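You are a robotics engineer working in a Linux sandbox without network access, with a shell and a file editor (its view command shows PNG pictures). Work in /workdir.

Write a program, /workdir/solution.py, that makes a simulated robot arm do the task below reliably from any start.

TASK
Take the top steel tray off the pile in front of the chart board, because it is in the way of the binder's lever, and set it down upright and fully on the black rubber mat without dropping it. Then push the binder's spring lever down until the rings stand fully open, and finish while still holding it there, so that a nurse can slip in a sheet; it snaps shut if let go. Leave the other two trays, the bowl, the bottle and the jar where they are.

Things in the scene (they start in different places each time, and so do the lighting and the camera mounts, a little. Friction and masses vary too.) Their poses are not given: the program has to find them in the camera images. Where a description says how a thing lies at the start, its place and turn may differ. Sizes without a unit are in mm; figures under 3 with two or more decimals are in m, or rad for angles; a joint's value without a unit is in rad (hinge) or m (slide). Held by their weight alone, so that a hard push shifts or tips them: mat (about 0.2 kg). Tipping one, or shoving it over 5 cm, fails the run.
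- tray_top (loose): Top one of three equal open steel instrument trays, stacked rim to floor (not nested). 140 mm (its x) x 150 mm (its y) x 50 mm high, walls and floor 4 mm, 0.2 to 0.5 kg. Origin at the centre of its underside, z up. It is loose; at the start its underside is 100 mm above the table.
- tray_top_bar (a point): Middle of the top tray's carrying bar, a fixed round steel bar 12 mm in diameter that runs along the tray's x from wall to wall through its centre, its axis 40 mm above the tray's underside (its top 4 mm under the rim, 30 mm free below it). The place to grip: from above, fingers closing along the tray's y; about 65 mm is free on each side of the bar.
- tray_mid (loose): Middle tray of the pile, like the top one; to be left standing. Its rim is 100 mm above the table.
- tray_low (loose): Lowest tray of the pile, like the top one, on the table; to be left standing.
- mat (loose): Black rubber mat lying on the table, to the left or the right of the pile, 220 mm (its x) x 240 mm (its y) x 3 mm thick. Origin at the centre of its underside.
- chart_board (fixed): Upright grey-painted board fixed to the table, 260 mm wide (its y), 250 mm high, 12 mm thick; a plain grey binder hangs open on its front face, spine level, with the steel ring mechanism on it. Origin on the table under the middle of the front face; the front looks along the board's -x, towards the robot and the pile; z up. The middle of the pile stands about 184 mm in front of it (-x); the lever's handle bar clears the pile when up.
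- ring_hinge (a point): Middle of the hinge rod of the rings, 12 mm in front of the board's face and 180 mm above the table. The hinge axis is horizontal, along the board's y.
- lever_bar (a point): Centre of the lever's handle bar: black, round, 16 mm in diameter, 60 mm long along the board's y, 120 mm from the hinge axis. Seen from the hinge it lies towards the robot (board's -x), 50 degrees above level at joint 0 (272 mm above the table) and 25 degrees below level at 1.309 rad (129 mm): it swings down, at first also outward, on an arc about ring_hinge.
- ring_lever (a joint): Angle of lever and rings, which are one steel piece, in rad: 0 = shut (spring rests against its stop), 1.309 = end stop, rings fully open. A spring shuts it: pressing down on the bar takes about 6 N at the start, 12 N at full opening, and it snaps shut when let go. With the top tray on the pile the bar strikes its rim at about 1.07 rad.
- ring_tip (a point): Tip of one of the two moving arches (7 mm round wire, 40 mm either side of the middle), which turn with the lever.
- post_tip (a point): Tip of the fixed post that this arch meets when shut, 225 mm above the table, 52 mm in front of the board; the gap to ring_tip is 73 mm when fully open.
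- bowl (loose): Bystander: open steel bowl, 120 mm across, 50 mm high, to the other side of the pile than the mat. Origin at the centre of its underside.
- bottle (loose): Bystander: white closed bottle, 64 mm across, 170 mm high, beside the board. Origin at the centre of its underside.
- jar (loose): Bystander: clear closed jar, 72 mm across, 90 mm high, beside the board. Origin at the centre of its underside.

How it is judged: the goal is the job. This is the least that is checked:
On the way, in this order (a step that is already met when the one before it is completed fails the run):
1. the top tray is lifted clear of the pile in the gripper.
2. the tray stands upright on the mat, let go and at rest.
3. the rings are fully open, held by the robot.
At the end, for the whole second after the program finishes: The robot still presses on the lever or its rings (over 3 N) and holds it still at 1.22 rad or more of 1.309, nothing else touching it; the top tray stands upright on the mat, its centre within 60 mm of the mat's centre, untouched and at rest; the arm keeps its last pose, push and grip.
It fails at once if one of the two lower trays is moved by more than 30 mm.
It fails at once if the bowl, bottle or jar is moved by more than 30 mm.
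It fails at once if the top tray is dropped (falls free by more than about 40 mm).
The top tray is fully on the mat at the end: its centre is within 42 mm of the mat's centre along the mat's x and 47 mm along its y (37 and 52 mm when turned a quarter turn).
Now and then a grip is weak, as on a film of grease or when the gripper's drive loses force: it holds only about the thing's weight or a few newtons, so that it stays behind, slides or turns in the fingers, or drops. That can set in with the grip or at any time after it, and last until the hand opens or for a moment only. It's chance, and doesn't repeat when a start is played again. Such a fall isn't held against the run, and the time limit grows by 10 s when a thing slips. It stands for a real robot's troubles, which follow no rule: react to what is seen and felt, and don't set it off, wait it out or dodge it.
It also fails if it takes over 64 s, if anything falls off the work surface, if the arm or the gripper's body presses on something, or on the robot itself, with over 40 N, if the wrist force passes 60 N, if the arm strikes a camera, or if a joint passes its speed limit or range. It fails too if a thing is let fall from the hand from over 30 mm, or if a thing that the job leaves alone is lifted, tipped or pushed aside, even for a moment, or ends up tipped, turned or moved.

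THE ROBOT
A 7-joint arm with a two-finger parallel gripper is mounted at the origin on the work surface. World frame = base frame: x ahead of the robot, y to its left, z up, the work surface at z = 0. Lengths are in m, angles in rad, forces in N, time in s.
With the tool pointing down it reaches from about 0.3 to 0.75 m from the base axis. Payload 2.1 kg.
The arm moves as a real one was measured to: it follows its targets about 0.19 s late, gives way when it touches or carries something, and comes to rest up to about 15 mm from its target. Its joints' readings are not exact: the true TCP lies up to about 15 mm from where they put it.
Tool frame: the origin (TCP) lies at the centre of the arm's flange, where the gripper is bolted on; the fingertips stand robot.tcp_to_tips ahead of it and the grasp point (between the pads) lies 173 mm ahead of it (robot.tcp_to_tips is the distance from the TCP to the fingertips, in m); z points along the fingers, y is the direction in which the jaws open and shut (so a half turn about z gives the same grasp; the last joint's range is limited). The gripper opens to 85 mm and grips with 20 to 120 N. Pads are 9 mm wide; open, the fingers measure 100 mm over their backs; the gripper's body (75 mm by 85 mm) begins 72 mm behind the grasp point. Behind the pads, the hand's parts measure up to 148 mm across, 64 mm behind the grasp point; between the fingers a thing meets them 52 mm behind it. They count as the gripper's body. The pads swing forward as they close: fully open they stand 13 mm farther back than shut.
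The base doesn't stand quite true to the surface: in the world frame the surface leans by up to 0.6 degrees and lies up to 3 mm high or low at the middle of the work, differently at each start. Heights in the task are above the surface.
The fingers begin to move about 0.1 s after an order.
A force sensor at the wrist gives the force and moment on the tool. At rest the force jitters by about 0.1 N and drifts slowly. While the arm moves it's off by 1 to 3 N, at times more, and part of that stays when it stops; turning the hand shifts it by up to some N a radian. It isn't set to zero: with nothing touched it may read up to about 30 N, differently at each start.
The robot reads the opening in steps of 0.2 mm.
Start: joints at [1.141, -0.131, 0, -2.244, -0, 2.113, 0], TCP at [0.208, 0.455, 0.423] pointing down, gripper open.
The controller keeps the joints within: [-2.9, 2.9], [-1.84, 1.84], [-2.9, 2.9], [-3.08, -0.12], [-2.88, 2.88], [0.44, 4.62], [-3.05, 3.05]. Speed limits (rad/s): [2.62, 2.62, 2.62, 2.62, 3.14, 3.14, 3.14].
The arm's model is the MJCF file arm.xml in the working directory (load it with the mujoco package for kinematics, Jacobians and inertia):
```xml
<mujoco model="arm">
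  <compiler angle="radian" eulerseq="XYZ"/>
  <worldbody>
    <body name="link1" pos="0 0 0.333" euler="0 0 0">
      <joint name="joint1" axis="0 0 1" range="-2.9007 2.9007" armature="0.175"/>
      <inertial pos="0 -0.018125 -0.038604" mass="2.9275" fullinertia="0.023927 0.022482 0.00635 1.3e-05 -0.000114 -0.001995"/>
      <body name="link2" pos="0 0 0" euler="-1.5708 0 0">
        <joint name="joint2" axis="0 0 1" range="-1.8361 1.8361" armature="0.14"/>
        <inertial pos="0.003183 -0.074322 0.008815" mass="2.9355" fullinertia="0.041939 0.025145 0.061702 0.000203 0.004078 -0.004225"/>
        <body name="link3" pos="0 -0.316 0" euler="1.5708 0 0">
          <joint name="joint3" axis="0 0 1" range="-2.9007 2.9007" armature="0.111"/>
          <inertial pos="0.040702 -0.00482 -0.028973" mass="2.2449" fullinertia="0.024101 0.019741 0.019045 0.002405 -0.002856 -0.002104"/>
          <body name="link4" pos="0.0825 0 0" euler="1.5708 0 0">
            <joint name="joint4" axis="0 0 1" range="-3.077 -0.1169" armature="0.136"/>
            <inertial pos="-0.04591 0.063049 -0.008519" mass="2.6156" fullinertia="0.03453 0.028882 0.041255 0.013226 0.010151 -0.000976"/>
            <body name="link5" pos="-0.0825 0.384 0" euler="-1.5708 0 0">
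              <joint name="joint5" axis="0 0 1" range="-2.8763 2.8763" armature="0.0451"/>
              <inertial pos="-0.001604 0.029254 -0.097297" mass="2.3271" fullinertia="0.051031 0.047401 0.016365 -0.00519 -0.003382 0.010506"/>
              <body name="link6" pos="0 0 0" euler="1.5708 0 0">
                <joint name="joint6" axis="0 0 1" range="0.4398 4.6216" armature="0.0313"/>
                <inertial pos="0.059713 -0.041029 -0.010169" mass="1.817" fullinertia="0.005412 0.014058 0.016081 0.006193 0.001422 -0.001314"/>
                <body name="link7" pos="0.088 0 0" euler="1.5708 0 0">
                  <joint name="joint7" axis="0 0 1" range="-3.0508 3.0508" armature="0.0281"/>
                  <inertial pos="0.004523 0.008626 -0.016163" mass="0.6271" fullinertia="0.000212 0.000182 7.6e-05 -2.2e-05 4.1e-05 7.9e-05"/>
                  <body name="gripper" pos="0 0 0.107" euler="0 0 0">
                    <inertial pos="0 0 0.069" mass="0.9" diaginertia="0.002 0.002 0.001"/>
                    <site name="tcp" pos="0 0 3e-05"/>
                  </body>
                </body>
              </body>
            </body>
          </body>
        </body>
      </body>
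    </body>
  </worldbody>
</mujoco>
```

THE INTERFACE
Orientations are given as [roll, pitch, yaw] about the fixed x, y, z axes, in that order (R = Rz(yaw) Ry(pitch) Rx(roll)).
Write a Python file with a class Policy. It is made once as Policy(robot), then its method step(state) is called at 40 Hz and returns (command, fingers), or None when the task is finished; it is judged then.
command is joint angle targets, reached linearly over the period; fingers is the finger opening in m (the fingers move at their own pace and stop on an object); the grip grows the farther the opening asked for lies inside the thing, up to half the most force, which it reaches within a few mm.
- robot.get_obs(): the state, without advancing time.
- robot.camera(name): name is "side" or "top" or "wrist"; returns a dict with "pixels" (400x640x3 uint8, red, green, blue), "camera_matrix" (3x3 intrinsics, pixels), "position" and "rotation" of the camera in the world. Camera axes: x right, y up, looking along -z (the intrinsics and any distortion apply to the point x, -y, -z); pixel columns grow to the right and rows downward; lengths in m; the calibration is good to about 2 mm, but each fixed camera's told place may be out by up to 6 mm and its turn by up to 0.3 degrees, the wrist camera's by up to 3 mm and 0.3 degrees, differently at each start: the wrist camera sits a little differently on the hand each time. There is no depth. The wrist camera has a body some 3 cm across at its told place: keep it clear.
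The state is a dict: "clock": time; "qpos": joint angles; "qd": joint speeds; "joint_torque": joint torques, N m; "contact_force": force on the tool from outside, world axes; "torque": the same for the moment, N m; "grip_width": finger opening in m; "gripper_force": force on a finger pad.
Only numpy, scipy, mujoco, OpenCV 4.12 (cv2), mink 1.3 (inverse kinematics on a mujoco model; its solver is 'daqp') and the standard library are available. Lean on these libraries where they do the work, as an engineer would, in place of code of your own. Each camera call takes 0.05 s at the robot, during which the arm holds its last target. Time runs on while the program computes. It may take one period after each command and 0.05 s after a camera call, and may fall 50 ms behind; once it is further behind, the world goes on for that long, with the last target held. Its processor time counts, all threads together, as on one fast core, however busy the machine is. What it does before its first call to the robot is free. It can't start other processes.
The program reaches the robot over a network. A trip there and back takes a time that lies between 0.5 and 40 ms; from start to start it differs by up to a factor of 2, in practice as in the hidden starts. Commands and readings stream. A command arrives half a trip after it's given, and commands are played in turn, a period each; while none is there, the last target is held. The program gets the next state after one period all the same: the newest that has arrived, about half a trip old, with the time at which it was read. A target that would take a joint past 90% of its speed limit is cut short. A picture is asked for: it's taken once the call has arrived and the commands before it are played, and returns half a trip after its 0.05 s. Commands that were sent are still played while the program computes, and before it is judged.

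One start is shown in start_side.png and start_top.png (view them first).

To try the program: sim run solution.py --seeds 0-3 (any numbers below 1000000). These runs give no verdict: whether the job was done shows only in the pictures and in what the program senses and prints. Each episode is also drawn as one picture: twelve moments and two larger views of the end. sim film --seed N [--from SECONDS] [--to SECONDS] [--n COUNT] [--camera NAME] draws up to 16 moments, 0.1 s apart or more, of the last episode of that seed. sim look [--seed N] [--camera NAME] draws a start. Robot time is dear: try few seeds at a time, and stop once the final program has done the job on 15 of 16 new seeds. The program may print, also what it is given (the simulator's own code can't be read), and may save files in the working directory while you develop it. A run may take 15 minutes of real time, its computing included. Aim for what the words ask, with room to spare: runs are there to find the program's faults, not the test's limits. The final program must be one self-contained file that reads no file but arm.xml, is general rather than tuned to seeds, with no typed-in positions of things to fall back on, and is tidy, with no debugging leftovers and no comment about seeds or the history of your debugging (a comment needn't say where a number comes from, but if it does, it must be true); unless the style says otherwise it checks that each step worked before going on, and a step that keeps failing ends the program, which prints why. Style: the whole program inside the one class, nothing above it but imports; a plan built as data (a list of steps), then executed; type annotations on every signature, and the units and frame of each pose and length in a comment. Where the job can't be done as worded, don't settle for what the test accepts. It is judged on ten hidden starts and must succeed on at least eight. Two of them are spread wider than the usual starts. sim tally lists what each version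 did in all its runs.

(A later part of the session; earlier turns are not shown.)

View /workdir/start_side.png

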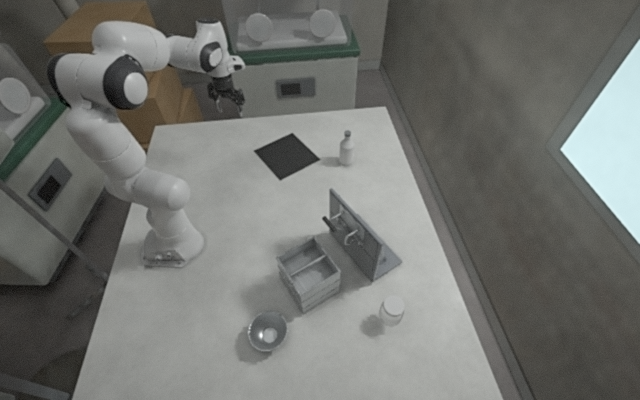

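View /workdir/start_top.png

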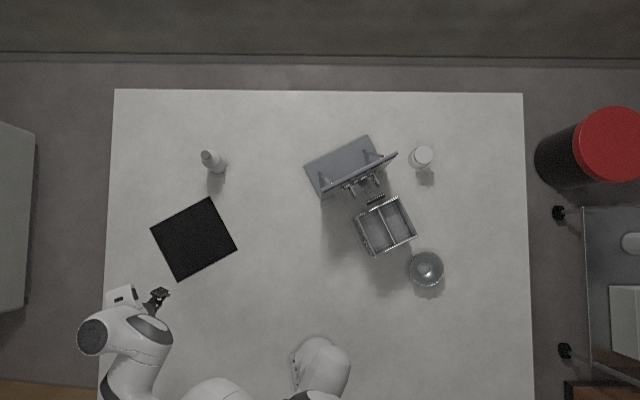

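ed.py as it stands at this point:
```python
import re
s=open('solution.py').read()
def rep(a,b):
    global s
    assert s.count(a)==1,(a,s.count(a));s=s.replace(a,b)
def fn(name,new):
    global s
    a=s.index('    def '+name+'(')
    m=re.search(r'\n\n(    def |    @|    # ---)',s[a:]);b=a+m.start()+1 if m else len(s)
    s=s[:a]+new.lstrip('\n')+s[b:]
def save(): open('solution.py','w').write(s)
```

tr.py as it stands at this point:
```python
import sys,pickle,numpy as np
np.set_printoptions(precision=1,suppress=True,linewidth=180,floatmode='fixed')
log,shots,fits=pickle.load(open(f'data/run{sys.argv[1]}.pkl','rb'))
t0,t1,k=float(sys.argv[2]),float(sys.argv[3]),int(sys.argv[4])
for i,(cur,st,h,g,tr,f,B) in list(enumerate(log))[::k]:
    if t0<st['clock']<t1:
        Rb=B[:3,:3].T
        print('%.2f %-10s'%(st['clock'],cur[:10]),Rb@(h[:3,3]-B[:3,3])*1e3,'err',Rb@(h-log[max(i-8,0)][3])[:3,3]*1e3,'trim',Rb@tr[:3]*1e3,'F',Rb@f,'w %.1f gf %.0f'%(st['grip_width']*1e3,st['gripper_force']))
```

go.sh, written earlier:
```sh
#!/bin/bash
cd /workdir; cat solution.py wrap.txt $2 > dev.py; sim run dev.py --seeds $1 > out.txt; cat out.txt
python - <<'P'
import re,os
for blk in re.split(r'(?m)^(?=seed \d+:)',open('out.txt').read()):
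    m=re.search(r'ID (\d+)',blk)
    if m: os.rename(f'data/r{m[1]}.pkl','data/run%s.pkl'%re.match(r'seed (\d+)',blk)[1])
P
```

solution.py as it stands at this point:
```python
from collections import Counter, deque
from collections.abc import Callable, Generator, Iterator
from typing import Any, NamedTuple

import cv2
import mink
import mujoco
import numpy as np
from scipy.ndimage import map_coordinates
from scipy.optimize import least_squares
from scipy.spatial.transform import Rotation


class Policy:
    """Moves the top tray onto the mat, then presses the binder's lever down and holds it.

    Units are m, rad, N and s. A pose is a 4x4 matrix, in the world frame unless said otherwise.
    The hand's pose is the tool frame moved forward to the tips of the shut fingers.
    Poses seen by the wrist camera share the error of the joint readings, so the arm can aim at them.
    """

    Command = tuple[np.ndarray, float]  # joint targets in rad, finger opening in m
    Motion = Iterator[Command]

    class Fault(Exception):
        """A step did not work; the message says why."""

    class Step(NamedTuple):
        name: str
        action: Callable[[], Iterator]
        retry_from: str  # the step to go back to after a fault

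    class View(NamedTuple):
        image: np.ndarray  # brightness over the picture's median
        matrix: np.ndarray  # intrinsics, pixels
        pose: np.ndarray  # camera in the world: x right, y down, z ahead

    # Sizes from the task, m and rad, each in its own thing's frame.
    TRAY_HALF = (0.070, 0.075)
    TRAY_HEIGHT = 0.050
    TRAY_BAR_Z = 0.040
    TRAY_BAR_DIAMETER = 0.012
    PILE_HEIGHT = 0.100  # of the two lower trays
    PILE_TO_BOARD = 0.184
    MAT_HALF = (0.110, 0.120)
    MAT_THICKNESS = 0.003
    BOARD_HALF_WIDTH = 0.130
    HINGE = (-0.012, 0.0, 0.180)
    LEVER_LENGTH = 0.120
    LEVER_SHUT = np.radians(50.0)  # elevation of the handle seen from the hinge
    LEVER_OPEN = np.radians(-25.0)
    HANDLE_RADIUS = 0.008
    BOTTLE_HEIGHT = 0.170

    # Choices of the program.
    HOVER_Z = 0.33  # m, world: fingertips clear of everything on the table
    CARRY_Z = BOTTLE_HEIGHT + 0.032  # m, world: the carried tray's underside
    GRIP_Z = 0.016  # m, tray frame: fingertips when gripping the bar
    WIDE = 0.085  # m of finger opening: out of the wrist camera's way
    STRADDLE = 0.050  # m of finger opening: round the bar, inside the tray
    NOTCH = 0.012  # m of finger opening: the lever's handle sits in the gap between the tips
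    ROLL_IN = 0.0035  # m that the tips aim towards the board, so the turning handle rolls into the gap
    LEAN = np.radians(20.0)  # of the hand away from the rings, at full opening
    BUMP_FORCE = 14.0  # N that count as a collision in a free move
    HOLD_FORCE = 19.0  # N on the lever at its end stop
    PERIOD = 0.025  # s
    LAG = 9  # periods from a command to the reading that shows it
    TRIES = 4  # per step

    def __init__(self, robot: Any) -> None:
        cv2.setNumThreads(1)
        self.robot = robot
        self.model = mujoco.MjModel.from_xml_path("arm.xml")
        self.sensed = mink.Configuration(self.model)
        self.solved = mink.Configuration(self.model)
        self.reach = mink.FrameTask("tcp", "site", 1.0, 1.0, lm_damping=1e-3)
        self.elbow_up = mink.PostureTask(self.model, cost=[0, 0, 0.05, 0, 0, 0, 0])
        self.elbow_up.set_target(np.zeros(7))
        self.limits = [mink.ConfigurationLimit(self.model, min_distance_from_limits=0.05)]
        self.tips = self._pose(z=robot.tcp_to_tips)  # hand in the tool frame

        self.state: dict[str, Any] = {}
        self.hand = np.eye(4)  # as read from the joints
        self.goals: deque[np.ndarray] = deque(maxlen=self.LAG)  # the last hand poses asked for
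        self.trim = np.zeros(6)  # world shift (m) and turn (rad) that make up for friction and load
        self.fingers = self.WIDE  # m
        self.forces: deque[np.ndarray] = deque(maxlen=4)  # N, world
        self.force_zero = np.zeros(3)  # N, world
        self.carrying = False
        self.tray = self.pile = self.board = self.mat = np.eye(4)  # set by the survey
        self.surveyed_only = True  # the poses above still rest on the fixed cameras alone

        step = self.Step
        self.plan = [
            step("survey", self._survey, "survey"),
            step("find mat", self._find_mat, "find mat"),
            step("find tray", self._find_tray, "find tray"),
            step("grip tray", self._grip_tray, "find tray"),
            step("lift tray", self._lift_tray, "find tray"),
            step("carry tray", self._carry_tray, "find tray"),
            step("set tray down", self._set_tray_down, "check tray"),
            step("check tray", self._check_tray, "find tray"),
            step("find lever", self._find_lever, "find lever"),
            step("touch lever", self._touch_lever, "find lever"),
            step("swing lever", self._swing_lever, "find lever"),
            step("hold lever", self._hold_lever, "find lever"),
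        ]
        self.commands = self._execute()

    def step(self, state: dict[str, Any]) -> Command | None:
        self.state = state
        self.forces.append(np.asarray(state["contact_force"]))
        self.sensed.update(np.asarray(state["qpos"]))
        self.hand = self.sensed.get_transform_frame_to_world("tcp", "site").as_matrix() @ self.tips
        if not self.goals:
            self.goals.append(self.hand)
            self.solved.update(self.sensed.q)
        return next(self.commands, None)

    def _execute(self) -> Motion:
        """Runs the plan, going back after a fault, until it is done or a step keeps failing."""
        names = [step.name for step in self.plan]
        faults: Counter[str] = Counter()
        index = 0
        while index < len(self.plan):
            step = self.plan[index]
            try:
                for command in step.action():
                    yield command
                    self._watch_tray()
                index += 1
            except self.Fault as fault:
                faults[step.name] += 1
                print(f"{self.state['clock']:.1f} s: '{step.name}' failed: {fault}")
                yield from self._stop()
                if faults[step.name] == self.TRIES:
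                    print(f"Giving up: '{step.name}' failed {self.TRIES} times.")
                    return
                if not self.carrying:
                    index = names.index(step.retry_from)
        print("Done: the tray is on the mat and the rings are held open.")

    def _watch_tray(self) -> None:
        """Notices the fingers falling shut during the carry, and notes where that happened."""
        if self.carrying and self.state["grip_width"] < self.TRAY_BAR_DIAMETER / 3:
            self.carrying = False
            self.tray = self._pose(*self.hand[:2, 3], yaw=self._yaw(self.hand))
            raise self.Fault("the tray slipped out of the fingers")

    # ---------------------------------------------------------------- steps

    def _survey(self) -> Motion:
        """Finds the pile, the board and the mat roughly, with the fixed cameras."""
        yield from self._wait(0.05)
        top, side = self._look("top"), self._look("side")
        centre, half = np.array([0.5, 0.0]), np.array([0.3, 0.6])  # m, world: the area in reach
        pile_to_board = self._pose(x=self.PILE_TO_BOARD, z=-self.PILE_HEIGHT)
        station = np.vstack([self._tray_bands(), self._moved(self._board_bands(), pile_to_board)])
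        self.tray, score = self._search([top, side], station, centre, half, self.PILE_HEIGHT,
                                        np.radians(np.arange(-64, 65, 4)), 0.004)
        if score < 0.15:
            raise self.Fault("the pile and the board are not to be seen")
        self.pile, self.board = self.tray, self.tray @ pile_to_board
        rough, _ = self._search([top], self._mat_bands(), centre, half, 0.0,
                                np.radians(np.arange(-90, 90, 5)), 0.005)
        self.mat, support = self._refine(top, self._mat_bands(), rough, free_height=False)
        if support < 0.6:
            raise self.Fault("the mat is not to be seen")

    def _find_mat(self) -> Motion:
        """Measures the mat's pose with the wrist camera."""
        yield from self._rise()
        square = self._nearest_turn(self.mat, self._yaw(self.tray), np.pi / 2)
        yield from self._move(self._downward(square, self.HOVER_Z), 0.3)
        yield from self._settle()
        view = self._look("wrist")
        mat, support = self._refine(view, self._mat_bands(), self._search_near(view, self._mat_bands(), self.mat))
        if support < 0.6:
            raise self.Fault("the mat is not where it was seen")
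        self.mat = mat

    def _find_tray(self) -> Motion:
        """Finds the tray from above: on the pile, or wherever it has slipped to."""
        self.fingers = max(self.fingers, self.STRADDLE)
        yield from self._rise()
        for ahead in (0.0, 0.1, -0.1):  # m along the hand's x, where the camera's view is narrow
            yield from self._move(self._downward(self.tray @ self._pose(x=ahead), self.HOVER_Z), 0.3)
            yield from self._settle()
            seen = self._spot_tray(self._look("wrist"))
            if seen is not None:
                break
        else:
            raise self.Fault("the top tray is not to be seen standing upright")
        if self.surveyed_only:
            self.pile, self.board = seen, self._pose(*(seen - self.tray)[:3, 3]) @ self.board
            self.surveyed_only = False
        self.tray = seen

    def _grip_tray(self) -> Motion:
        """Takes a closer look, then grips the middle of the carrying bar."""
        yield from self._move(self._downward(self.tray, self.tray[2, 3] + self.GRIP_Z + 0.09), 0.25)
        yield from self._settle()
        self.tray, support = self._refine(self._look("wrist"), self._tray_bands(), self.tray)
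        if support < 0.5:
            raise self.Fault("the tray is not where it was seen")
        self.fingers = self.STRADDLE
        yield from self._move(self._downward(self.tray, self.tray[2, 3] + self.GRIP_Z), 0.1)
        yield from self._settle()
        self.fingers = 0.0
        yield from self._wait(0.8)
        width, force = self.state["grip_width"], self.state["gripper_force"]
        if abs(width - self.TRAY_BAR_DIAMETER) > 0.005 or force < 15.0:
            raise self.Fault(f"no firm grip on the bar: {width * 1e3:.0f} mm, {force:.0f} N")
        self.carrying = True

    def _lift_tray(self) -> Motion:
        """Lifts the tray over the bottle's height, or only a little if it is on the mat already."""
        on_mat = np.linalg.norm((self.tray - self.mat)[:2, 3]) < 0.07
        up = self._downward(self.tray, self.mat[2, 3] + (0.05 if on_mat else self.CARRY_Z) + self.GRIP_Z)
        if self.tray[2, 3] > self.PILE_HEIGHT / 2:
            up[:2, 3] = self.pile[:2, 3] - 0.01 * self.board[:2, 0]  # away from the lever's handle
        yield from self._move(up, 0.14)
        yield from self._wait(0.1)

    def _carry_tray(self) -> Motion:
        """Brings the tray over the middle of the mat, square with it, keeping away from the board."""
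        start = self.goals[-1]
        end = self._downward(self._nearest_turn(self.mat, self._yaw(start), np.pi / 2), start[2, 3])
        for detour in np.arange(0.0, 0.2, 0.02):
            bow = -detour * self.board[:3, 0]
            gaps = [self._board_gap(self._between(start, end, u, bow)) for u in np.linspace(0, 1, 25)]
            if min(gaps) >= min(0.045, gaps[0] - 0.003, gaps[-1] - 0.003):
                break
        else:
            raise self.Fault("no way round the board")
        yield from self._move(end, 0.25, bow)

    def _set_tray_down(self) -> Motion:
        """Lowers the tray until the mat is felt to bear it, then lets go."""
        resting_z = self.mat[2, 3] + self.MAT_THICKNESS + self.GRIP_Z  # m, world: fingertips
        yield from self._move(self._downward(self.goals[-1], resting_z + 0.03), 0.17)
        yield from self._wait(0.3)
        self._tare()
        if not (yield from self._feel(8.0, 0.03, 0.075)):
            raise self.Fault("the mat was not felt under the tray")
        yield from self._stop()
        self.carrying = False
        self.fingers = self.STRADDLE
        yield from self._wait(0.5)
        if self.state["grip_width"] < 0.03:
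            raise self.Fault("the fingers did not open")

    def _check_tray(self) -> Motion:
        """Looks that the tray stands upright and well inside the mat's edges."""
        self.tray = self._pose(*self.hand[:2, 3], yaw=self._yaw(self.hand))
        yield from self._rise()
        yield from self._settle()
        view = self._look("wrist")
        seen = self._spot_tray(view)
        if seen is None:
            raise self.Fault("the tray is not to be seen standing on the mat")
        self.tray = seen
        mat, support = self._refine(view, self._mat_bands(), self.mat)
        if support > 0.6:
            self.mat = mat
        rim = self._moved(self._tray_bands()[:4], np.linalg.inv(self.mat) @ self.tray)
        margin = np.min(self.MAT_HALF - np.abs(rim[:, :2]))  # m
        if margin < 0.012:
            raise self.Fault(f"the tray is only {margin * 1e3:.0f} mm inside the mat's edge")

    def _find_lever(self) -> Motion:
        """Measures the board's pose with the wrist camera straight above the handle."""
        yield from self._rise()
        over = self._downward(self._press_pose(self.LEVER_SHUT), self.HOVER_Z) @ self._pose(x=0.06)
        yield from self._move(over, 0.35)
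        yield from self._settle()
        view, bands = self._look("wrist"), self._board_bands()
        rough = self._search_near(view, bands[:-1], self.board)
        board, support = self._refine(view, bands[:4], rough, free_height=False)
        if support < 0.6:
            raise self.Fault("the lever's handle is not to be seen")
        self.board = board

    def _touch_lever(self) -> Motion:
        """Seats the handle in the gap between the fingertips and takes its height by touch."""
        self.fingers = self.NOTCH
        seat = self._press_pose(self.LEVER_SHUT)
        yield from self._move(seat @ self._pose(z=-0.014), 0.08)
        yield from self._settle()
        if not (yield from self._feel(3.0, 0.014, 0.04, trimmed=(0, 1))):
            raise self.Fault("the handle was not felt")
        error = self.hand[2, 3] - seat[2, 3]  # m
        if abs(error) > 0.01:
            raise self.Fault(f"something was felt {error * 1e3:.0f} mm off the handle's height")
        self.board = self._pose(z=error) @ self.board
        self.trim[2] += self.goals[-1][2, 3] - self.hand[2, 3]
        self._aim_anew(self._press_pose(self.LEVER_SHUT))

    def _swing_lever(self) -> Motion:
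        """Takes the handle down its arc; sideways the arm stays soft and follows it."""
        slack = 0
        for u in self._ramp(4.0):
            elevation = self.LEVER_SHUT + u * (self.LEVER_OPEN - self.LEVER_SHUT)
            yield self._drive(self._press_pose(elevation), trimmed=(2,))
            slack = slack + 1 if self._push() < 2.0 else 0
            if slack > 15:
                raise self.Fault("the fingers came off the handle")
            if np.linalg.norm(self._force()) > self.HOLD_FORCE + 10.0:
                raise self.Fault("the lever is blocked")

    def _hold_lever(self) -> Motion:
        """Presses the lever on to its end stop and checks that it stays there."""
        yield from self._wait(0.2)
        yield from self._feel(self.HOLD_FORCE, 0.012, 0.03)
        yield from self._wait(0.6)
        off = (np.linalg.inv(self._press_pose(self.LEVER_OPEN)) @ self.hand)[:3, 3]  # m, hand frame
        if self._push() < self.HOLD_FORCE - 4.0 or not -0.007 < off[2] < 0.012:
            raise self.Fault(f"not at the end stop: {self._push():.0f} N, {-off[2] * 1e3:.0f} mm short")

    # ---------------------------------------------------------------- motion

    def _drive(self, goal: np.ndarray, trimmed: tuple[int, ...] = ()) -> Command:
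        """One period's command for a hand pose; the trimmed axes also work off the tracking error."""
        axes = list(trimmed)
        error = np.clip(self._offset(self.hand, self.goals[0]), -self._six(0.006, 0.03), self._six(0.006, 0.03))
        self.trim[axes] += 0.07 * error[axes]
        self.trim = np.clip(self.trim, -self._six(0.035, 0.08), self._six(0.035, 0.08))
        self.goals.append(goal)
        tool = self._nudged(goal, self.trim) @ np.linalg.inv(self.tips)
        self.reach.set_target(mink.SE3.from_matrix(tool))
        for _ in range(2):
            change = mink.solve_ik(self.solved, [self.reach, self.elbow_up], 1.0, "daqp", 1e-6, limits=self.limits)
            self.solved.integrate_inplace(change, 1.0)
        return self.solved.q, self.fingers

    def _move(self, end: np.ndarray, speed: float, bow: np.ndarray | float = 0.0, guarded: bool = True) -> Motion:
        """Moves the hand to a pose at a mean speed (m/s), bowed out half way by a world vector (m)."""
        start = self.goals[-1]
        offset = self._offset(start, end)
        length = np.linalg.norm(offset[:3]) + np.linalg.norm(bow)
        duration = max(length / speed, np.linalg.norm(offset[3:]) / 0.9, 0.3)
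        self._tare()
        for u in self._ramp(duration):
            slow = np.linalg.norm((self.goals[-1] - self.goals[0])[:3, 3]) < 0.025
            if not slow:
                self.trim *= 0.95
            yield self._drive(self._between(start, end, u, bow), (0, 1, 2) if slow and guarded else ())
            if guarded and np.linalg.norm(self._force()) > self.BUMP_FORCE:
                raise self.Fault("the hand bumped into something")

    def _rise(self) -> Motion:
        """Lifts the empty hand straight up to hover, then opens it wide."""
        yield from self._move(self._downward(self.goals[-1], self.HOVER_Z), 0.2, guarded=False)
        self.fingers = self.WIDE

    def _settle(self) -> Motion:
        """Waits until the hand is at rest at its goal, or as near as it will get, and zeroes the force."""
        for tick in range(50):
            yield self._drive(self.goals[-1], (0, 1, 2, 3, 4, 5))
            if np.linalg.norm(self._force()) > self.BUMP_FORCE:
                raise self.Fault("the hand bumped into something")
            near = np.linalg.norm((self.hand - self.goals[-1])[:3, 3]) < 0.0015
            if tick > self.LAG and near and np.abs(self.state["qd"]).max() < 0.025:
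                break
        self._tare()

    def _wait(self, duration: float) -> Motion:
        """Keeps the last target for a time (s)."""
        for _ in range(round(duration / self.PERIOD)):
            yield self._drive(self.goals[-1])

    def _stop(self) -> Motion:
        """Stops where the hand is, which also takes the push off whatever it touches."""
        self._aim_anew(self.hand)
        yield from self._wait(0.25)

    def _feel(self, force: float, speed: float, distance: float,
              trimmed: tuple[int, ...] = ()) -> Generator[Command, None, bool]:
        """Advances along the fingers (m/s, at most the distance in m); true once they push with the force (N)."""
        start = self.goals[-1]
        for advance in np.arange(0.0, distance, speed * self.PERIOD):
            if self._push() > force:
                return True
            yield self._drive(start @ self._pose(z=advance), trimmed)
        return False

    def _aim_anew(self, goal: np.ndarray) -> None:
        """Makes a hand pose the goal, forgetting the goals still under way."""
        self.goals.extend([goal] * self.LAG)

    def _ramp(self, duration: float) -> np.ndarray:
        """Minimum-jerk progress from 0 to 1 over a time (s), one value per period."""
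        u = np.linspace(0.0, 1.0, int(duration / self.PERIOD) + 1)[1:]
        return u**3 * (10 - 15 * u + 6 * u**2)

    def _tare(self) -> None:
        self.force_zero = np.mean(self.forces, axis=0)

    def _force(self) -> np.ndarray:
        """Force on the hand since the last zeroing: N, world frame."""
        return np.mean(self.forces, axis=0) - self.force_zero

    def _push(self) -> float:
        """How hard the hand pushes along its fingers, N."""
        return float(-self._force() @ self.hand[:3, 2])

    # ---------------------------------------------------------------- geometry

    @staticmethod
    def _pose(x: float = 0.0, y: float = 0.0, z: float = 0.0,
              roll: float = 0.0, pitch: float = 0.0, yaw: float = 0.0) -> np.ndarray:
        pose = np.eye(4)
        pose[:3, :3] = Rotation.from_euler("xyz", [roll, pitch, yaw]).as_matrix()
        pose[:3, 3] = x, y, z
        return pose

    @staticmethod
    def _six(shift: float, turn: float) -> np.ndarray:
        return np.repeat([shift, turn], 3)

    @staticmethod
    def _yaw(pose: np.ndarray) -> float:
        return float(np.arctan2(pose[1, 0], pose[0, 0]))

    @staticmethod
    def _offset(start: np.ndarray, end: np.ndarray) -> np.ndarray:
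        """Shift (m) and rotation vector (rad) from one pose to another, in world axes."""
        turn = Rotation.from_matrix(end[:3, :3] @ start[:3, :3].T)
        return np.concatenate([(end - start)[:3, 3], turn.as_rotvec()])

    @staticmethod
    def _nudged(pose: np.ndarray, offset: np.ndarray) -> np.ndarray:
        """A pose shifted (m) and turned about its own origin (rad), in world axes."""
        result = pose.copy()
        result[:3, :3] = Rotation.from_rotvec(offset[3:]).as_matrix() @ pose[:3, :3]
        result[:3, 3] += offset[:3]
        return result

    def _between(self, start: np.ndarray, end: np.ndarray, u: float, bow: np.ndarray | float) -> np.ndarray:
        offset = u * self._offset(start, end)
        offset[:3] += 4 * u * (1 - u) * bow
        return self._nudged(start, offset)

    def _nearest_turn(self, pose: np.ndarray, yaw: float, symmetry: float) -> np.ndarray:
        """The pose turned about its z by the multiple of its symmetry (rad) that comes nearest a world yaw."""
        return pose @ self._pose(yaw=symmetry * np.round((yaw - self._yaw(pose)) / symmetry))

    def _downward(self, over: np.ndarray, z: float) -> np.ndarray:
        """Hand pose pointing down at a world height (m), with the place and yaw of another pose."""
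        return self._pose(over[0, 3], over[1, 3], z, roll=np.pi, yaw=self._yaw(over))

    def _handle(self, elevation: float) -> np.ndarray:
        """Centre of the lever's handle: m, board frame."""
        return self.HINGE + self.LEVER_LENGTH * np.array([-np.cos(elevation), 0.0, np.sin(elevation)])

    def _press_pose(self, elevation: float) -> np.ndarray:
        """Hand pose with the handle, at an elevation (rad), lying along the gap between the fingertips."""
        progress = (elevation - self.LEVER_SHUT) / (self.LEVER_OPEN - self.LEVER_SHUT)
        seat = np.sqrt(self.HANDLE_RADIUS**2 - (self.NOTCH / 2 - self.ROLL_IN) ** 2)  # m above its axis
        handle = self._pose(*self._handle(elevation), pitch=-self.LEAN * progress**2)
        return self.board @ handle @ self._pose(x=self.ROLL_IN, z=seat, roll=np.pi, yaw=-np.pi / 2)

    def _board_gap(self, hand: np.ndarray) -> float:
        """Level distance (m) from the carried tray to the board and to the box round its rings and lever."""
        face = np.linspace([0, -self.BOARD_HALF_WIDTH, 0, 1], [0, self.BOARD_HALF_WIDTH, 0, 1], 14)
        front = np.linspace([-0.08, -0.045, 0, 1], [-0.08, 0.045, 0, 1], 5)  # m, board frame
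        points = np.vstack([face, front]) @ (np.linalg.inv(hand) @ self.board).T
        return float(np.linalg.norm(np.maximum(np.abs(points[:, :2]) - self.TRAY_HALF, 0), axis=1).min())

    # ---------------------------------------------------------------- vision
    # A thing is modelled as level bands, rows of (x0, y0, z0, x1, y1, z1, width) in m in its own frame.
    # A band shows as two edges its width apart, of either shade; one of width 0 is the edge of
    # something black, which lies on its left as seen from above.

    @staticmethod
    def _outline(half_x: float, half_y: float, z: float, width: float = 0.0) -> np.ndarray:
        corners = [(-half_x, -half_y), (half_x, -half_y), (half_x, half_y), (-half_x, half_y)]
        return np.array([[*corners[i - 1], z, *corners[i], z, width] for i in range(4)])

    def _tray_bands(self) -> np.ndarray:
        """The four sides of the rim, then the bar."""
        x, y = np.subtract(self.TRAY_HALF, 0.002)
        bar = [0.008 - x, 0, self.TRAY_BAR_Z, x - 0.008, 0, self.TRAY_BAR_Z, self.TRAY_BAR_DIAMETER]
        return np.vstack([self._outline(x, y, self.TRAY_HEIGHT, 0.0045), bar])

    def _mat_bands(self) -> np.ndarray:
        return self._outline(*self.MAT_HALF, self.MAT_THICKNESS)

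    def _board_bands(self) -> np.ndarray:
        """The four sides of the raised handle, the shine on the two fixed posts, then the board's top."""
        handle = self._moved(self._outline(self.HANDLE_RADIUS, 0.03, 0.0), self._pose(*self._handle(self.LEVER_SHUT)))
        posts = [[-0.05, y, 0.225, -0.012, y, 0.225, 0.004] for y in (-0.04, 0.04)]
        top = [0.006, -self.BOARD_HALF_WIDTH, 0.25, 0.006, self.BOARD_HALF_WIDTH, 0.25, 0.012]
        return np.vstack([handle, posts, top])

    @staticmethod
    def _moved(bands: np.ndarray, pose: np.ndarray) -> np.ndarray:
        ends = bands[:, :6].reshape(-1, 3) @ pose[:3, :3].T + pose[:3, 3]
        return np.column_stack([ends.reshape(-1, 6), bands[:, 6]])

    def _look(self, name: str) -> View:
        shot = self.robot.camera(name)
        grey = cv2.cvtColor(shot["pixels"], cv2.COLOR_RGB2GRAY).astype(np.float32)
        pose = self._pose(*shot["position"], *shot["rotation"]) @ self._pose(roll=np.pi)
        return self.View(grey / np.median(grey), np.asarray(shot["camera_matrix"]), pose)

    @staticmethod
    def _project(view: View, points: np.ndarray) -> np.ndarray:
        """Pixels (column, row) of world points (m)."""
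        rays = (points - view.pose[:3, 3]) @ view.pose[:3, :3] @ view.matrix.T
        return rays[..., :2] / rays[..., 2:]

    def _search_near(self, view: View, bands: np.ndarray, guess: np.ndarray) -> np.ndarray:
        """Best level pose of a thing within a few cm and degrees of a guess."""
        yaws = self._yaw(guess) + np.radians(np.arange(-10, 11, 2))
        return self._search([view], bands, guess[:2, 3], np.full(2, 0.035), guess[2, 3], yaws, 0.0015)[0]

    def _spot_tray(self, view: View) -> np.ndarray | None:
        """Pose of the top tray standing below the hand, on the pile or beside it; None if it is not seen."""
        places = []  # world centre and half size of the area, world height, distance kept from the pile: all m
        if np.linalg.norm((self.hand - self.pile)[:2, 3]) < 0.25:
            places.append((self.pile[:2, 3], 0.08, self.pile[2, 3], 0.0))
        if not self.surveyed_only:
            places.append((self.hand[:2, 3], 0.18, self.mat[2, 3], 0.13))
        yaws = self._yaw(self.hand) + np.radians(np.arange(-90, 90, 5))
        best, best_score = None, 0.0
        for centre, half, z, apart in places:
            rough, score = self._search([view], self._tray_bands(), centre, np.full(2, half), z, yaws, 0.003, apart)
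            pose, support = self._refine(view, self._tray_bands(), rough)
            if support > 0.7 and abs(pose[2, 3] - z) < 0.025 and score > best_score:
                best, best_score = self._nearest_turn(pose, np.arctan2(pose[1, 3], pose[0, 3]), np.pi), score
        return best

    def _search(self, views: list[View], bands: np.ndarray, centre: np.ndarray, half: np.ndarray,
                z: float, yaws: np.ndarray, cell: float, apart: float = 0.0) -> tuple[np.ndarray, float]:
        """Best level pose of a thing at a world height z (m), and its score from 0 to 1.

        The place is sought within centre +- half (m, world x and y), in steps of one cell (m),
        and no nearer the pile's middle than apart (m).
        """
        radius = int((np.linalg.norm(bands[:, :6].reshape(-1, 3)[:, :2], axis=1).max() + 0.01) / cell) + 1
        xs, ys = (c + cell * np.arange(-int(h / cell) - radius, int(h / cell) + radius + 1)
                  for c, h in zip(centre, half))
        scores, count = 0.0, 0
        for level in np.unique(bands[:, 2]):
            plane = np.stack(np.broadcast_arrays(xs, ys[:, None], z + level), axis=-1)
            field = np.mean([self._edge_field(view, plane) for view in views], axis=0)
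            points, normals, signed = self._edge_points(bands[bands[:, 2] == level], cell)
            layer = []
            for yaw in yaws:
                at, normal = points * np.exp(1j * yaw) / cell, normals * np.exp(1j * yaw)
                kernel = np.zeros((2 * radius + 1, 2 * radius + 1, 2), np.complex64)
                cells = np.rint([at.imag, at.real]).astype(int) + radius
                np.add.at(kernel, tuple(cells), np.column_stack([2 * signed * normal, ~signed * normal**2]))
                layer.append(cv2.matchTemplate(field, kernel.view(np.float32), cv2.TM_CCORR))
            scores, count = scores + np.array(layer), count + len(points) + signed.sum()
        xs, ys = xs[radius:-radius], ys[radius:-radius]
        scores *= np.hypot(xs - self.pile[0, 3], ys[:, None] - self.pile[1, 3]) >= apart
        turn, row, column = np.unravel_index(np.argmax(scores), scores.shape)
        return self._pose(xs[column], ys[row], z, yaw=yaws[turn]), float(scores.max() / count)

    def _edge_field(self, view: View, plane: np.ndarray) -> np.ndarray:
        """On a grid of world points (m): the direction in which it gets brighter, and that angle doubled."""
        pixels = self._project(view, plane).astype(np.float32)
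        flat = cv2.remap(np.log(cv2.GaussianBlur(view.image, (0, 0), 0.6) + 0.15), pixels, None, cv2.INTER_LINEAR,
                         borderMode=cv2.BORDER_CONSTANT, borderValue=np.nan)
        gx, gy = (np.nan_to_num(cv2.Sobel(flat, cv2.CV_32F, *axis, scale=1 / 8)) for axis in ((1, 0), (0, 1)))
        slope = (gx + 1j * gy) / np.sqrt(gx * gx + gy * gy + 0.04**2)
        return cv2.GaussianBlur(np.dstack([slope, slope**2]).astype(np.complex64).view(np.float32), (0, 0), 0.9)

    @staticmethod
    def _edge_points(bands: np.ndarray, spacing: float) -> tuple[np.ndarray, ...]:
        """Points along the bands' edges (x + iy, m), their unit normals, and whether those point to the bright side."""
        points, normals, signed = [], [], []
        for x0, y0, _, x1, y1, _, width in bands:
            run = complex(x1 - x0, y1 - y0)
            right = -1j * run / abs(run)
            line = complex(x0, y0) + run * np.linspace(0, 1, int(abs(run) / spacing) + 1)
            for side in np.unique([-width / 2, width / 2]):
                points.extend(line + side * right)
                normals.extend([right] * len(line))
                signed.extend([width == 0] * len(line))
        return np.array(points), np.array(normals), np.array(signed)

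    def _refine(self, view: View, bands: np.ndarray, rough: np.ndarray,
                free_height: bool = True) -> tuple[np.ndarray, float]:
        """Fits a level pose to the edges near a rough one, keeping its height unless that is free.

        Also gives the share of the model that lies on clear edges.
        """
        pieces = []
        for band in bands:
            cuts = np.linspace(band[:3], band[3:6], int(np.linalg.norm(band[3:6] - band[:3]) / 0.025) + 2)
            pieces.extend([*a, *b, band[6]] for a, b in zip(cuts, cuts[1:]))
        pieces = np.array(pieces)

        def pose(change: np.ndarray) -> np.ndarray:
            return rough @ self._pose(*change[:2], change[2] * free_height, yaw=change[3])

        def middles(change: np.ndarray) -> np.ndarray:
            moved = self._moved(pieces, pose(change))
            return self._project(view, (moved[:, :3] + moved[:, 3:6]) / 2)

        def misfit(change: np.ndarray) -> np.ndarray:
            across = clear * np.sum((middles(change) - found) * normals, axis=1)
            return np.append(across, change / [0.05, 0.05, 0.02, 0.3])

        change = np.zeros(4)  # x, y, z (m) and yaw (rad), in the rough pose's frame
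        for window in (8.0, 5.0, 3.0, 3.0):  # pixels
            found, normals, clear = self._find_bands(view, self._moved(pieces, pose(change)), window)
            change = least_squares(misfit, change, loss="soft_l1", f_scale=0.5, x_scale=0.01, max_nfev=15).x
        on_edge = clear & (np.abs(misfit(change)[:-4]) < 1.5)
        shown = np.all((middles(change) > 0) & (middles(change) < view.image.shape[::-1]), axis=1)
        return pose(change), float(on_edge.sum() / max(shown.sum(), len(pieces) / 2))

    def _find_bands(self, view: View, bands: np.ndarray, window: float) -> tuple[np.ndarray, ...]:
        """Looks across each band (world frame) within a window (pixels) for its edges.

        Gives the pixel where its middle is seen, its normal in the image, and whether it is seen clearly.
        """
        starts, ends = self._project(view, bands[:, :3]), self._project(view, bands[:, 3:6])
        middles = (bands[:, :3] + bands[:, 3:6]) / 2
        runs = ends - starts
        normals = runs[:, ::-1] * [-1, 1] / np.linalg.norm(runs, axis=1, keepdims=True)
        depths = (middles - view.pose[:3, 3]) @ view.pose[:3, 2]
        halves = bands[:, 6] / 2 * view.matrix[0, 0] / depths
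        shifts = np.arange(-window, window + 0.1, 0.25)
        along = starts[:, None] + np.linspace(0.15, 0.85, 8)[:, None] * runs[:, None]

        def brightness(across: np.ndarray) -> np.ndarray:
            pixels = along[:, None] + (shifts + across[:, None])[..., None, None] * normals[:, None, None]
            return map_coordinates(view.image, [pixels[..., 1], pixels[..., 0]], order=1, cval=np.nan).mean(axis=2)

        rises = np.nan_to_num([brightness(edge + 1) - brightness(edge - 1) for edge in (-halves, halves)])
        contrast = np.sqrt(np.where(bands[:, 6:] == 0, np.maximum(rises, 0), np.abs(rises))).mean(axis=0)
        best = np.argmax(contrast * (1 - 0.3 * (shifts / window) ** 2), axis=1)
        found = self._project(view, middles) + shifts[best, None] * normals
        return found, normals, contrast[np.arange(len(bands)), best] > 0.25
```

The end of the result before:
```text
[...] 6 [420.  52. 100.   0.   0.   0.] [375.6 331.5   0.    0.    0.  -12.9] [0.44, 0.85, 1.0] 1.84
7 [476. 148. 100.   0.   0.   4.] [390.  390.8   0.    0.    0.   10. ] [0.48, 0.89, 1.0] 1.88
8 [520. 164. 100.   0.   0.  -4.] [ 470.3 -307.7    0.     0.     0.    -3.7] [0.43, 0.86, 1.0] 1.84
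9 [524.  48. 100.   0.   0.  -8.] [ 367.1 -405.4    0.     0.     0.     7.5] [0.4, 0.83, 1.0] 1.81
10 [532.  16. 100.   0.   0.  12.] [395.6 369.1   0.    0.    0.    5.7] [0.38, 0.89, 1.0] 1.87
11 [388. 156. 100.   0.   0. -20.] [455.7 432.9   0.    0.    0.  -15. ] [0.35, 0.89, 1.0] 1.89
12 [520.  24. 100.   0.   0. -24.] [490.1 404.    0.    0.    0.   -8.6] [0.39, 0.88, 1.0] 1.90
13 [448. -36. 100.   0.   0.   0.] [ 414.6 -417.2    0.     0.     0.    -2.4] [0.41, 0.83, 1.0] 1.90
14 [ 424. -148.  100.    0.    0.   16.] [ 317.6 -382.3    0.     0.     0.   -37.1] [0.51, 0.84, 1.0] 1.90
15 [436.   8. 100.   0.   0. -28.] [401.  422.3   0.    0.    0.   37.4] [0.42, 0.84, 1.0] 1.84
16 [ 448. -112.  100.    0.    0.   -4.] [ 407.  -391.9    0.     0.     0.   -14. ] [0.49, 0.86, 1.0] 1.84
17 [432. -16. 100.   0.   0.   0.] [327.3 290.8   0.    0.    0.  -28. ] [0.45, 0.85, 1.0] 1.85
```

```bash
cd /workdir; python - <<'E'
from ed import *
rep("""        board, support = self._refine(view, bands[:4], rough, free_height=False)
        if support < 0.6:
            raise self.Fault("the lever's handle is not to be seen")
        self.board = board
""","""        board, support = self._refine(view, bands[:4], rough)
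        if support < 0.6:
            raise self.Fault("the lever's handle is not to be seen")
        board[2, 3] = self.board[2, 3]  # the handle is too small to tell its distance
        self.board = board
""")
rep("self._pose(z=-0.014)","self._pose(z=-0.018)")
rep("self._feel(3.0, 0.014, 0.04,","self._feel(3.0, 0.016, 0.045,")
rep("abs(error) > 0.01:","abs(error) > 0.015:")
save()
E
python - <<'E'
s=open('/workdir/wrap.txt').read()
s=s.replace("print('%.1f %s'","""if st.name=='check tray': print('   on mat',np.round((np.linalg.inv(s.mat)@s.tray)[:3,3]*1e3))
                if st.name=='touch lever': print('   board z %.1f'%(s.board[2,3]*1e3))
                print('%.1f %s'""")
s=s.replace("Base=Policy","Base=Policy\nnp.set_printoptions(suppress=True)")
open('/workdir/wrap.txt','w').write(s)
E
./go.sh 11-14
```

```text
seed 11: ran (34.52 s, 2.76 s of it while the program computed)
  peaks (forces smoothed over 0.04 s; joint_speed as a share of its limit): {'wrist_N': 23.31, 'joint_speed': 0.5}
  printed:
       fit 4 [455.7 432.8   0. ] -15.0 sup 1.00
    0.1 survey [-3.6  2.4 -2.8] w 85.4 gf 0
       fit 4 [485.7 435.4  -1.8] -15.0 sup 1.00
    5.1 find mat [0. 0. 0.] w 85.0 gf 0
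       fit 5 [405.1 154.7 104.3] -17.5 sup 0.93
    7.7 find tray [0. 0. 0.] w 85.0 gf 0
       fit 5 [402.8 156.7 102.3] -17.2 sup 0.93
    12.1 grip tray [-0.6 -0.2  0.8] w 8.7 gf 59
    12.9 lift tray [ 1.2  0.9 -3. ] w 8.5 gf 59
    14.0 carry tray [ 0.3  2.5 -1.8] w 8.5 gf 59
    17.4 set tray down [ 0.1 -0.1  4.4] w 50.0 gf 0
       fit 5 [489.8 433.2  13.7] -15.0 sup 1.00
       fit 4 [485.5 434.7  -2.5] -14.9 sup 1.00
       on mat [ 5. -0. 16.]
    19.8 check tray [0. 0. 0.] w 85.0 gf 0
       fit 4 [576.9  84.3  -1.5] -16.4 sup 1.00
    23.6 find lever [0. 0. 0.] w 85.0 gf 0
       board z 1.0
    27.5 touch lever [-1.2  0.1  3.3] w 12.1 gf 4
    31.5 swing lever [-9.4  1.6  8.6] w 12.1 gf 7
    33.2 hold lever [-15.9   2.5  16.8] w 12.1 gf 12
    Done: the tray is on the mat and the rings are held open.
    end [-4.7  7.5  1.6]
    ID 3793462
seed 12: ran (34.07 s, 2.77 s of it while the program computed)
  peaks (forces smoothed over 0.04 s; joint_speed as a share of its limit): {'wrist_N': 20.4, 'joint_speed': 0.39}
  printed:
       fit 4 [490. 404.   0.] -8.6 sup 1.00
    0.1 survey [ 2.   5.9 -1.6] w 85.4 gf 0
       fit 4 [505.  396.4   2.8] -8.4 sup 1.00
    5.2 find mat [0. 0. 0.] w 85.0 gf 0
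       fit 5 [527.7  10.5 110. ] -28.0 sup 1.00
    8.1 find tray [0. 0. 0.] w 85.0 gf 0
       fit 5 [525.9  13.8 110.2] -27.3 sup 0.90
    12.2 grip tray [ 0.1  0.  -0.3] w 8.5 gf 59
    12.9 lift tray [0.3 0.3 0.2] w 8.5 gf 59
    14.5 carry tray [-0.4  1.  -2.7] w 8.5 gf 59
    17.7 set tray down [0.1 0.1 2.9] w 50.0 gf 0
       fit 5 [509.9 388.1  17.3] -8.7 sup 1.00
       fit 4 [504.8 395.8   1.9] -8.3 sup 1.00
       on mat [ 6. -7. 15.]
    20.0 check tray [0. 0. 0.] w 85.0 gf 0
       fit 4 [695.1 -63.3   6.8] -26.5 sup 1.00
    23.6 find lever [0. 0. 0.] w 85.0 gf 0
       board z 7.6
    26.7 touch lever [-0.4 -0.1  3.3] w 12.1 gf 0
    30.7 swing lever [-5.7  3.1 10.1] w 12.1 gf 6
    32.8 hold lever [-10.6   5.8  17.1] w 12.1 gf 9
    Done: the tray is on the mat and the rings are held open.
    end [-5.6  5.2  3.1]
    ID 3882272
seed 13: ran (35.73 s, 2.77 s of it while the program computed)
  peaks (forces smoothed over 0.04 s; joint_speed as a share of its limit): {'wrist_N': 21.79, 'joint_speed': 0.69}
  printed:
       fit 4 [ 414.6 -417.2    0. ] -2.4 sup 1.00
    0.1 survey [-1.3 10.4  2.9] w 85.4 gf 0
       fit 4 [ 407.6 -434.1    0.8] -2.3 sup 1.00
    6.4 find mat [0. 0. 0.] w 85.0 gf 0
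       fit 5 [450.1 -43.7 107.8] 2.1 sup 1.00
    9.2 find tray [0. 0. 0.] w 85.0 gf 0
       fit 5 [448.4 -41.4 107.9] 2.6 sup 0.93
    13.3 grip tray [ 0.1 -0.5 -0.4] w 8.5 gf 59
    14.1 lift tray [ 0.2  0.3 -0.9] w 8.5 gf 59
    15.6 carry tray [-0.8 -2.1 -2.9] w 8.5 gf 58
    19.0 set tray down [-0.  -0.4  3.9] w 50.0 gf 0
       fit 5 [ 403.3 -436.    14.7] -3.4 sup 1.00
       fit 4 [ 407.1 -434.     0.6] -2.2 sup 1.00
       on mat [-4. -2. 14.]
    21.4 check tray [0. 0. 0.] w 85.0 gf 0
       fit 4 [640.8 -43.9   3.9] 4.7 sup 1.00
    24.6 find lever [0. 0. 0.] w 85.0 gf 0
       board z 4.5
    28.5 touch lever [-1.2 -0.2  3.3] w 12.1 gf 2
    32.5 swing lever [-7.8  3.6  9.4] w 12.1 gf 7
    34.4 hold lever [-13.6   3.3  17. ] w 12.1 gf 10
    Done: the tray is on the mat and the rings are held open.
    end [-3.5  4.8  2. ]
    ID 4205560
seed 14: ran (35.97 s, 2.78 s of it while the program computed)
  peaks (forces smoothed over 0.04 s; joint_speed as a share of its limit): {'wrist_N': 21.68, 'joint_speed': 0.77}
  printed:
       fit 4 [ 317.5 -382.5    0. ] -37.2 sup 1.00
    0.1 survey [ 3.   2.2 -1.3] w 85.4 gf 0
       fit 4 [ 317.  -402.3    0.9] -37.1 sup 1.00
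    6.8 find mat [0. 0. 0.] w 85.0 gf 0
       fit 5 [ 431.  -157.5  105.6] 18.0 sup 1.00
    9.3 find tray [0. 0. 0.] w 85.0 gf 0
       fit 5 [ 430.4 -153.8  105.4] 18.3 sup 0.97
    13.7 grip tray [-0.   0.  -1.1] w 8.7 gf 59
    14.5 lift tray [ 0.1 -0.2 -1.3] w 8.7 gf 58
    15.5 carry tray [-1.5 -3.2 -0.8] w 8.7 gf 58
    18.7 set tray down [ 0.1 -0.2  4.2] w 50.0 gf 0
       fit 5 [ 314.  -405.3   11.8] 51.6 sup 1.00
       fit 4 [ 316.6 -402.2    0.7] -37.1 sup 1.00
       on mat [-0. -4. 11.]
    21.1 check tray [0. 0. 0.] w 85.0 gf 0
       fit 4 [ 604.7 -105.1    3.6] 16.9 sup 1.00
    24.8 find lever [0. 0. 0.] w 85.0 gf 0
       board z 4.9
    28.7 touch lever [-1.1  0.3  3.2] w 12.1 gf 2
    32.7 swing lever [-7.6  1.   9.5] w 12.1 gf 5
    34.7 hold lever [-13.6   0.4  17.2] w 12.1 gf 9
    Done: the tray is on the mat and the rings are held open.
    end [-0.1  2.7  3.7]
    ID 4025484
seed 11 drawn, picture: /workdir/pics/film_26_11.png
seed 12 drawn, picture: /workdir/pics/film_26_12.png
seed 13 drawn, picture: /workdir/pics/film_26_13.png
seed 14 drawn, picture: /workdir/pics/film_26_14.png
4 run
```

```bash
cd /workdir; cat > ends.py <<'E'
import sys,cv2,numpy as np,glob,os
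ims=[]
for s in sys.argv[1:]:
    f=max(glob.glob(f'pics/film_*_{s}.png'),key=os.path.getmtime);im=cv2.imread(f)[675:]
    im=np.hstack([im[60:420,130:600],im[60:420,680:1150]]).copy();cv2.putText(im,s,(5,25),0,.9,(0,0,255),2);ims.append(im)
if len(ims)%2: ims.append(ims[0]*0)
cv2.imwrite('m.png',np.vstack([np.hstack(ims[i:i+2]) for i in range(0,len(ims),2)]))
E
python ends.py 11 12 13 14; python tr.py 11 25.5 34 12
```

View /workdir/m.png

```text
25.68 touch leve [-82.4   1.5 297.2] err [ 3.2  1.5 -0.3] trim [-1.4  1.2  0.8] F [0.0 0.1 0.0] w 12.1 gf 0
25.98 touch leve [-83.2   1.1 296.9] err [2.5 1.1 1.3] trim [-3.7  0.1  0.8] F [-0.0  0.0  0.2] w 12.1 gf 0
26.28 touch leve [-84.4   0.4 294.0] err [1.2 0.4 3.3] trim [-5.4 -0.6  0.8] F [ 0.0 -0.2  0.1] w 12.1 gf 0
26.58 touch leve [-87.6  -1.3 289.3] err [-1.9 -1.3  3.4] trim [-5.0 -0.2  0.8] F [0.1 0.2 0.2] w 12.1 gf 0
26.88 touch leve [-89.1  -2.1 285.5] err [-3.4 -2.1  4.4] trim [-2.5  1.4  0.8] F [-0.0  0.2  0.1] w 12.1 gf 0
27.18 touch leve [-88.5  -1.8 280.6] err [-2.9 -1.8  4.3] trim [0.4 3.2 0.8] F [0.2 0.1 0.2] w 12.1 gf 0
27.48 swing leve [-86.5  -0.7 279.7] err [-0.9 -0.7  4.9] trim [ 1.6  4.0 -6.4] F [-1.5 -0.5  4.2] w 12.1 gf 2
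27.78 swing leve [-86.5  -0.7 279.7] err [-0.8 -0.7  0.2] trim [ 1.6  4.0 -6.5] F [-1.6 -1.1  3.6] w 12.1 gf 2
28.08 swing leve [-86.6  -0.7 279.7] err [ 0.5 -0.7  1.4] trim [ 1.6  4.0 -7.0] F [-1.4 -1.3  3.9] w 12.1 gf 2
28.38 swing leve [-86.8  -0.5 279.4] err [ 4.6 -0.5  5.0] trim [ 1.6  4.0 -9.3] F [-1.2 -2.7  8.5] w 12.1 gf 5
28.68 swing leve [-92.3  -0.4 274.5] err [ 6.5 -0.4  7.9] trim [  1.6   4.0 -14.2] F [-2.7 -3.3 11.3] w 12.1 gf 6
28.98 swing leve [-107.2   -0.2  258.2] err [ 1.1 -0.2  3.8] trim [  1.6   4.0 -18.3] F [-4.1 -3.7 12.6] w 12.1 gf 7
29.28 swing leve [-121.5    0.2  235.2] err [-3.5  0.2 -2.4] trim [  1.6   4.0 -17.4] F [-6.5 -3.1 11.6] w 12.1 gf 7
29.58 swing leve [-129.9    0.8  213.0] err [-4.5  0.8 -4.4] trim [  1.6   4.0 -12.7] F [-7.3 -3.2 10.5] w 12.1 gf 6
29.88 swing leve [-133.8    1.5  194.0] err [-4.5  1.5 -1.9] trim [ 1.6  4.0 -8.5] F [-7.5 -1.7 10.0] w 12.1 gf 6
30.18 swing leve [-134.8    2.4  175.4] err [-5.4  2.4 -0.4] trim [ 1.6  4.0 -6.3] F [-9.3 -1.4  9.0] w 12.1 gf 7
30.48 swing leve [-133.6    3.2  160.8] err [-6.6  3.2  1.6] trim [ 1.6  4.0 -5.6] F [-10.5  -0.1   8.8] w 12.1 gf 7
30.78 swing leve [-132.3    3.8  151.5] err [-8.5  3.8  4.1] trim [ 1.6  4.0 -7.3] F [-10.7  -0.3   8.5] w 12.1 gf 8
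31.08 swing leve [-130.5    4.4  144.0] err [-9.2  4.4  3.4] trim [  1.6   4.0 -10.3] F [-9.5 -1.6  9.0] w 12.1 gf 7
31.38 swing leve [-128.5    4.6  138.1] err [-8.3  4.6  0.1] trim [  1.6   4.0 -11.4] F [-9.3 -1.4  8.8] w 12.1 gf 7
31.68 hold lever [-128.0    4.6  136.8] err [-7.9  4.6 -0.8] trim [  1.6   4.0 -11.4] F [-9.5 -1.0  8.8] w 12.1 gf 7
31.98 hold lever [-127.8    4.7  136.1] err [-8.2  4.7 -0.1] trim [  1.6   4.0 -11.4] F [-9.5 -1.1  8.9] w 12.1 gf 7
32.28 hold lever [-126.6    4.7  133.8] err [-8.3  4.7  1.0] trim [  1.6   4.0 -11.4] F [-12.2  -1.8  12.7] w 12.1 gf 10
32.58 hold lever [-126.6    4.7  133.7] err [-9.5  4.7  4.2] trim [  1.6   4.0 -11.4] F [-14.6  -1.8  14.7] w 12.1 gf 11
32.88 hold lever [-126.6    4.7  133.6] err [-10.3   4.7   6.4] trim [  1.6   4.0 -11.4] F [-15.8  -2.2  16.6] w 12.1 gf 12
33.18 hold lever [-126.5    4.7  133.5] err [-10.3   4.7   6.4] trim [  1.6   4.0 -11.4] F [-16.0  -2.2  16.8] w 12.1 gf 12
```

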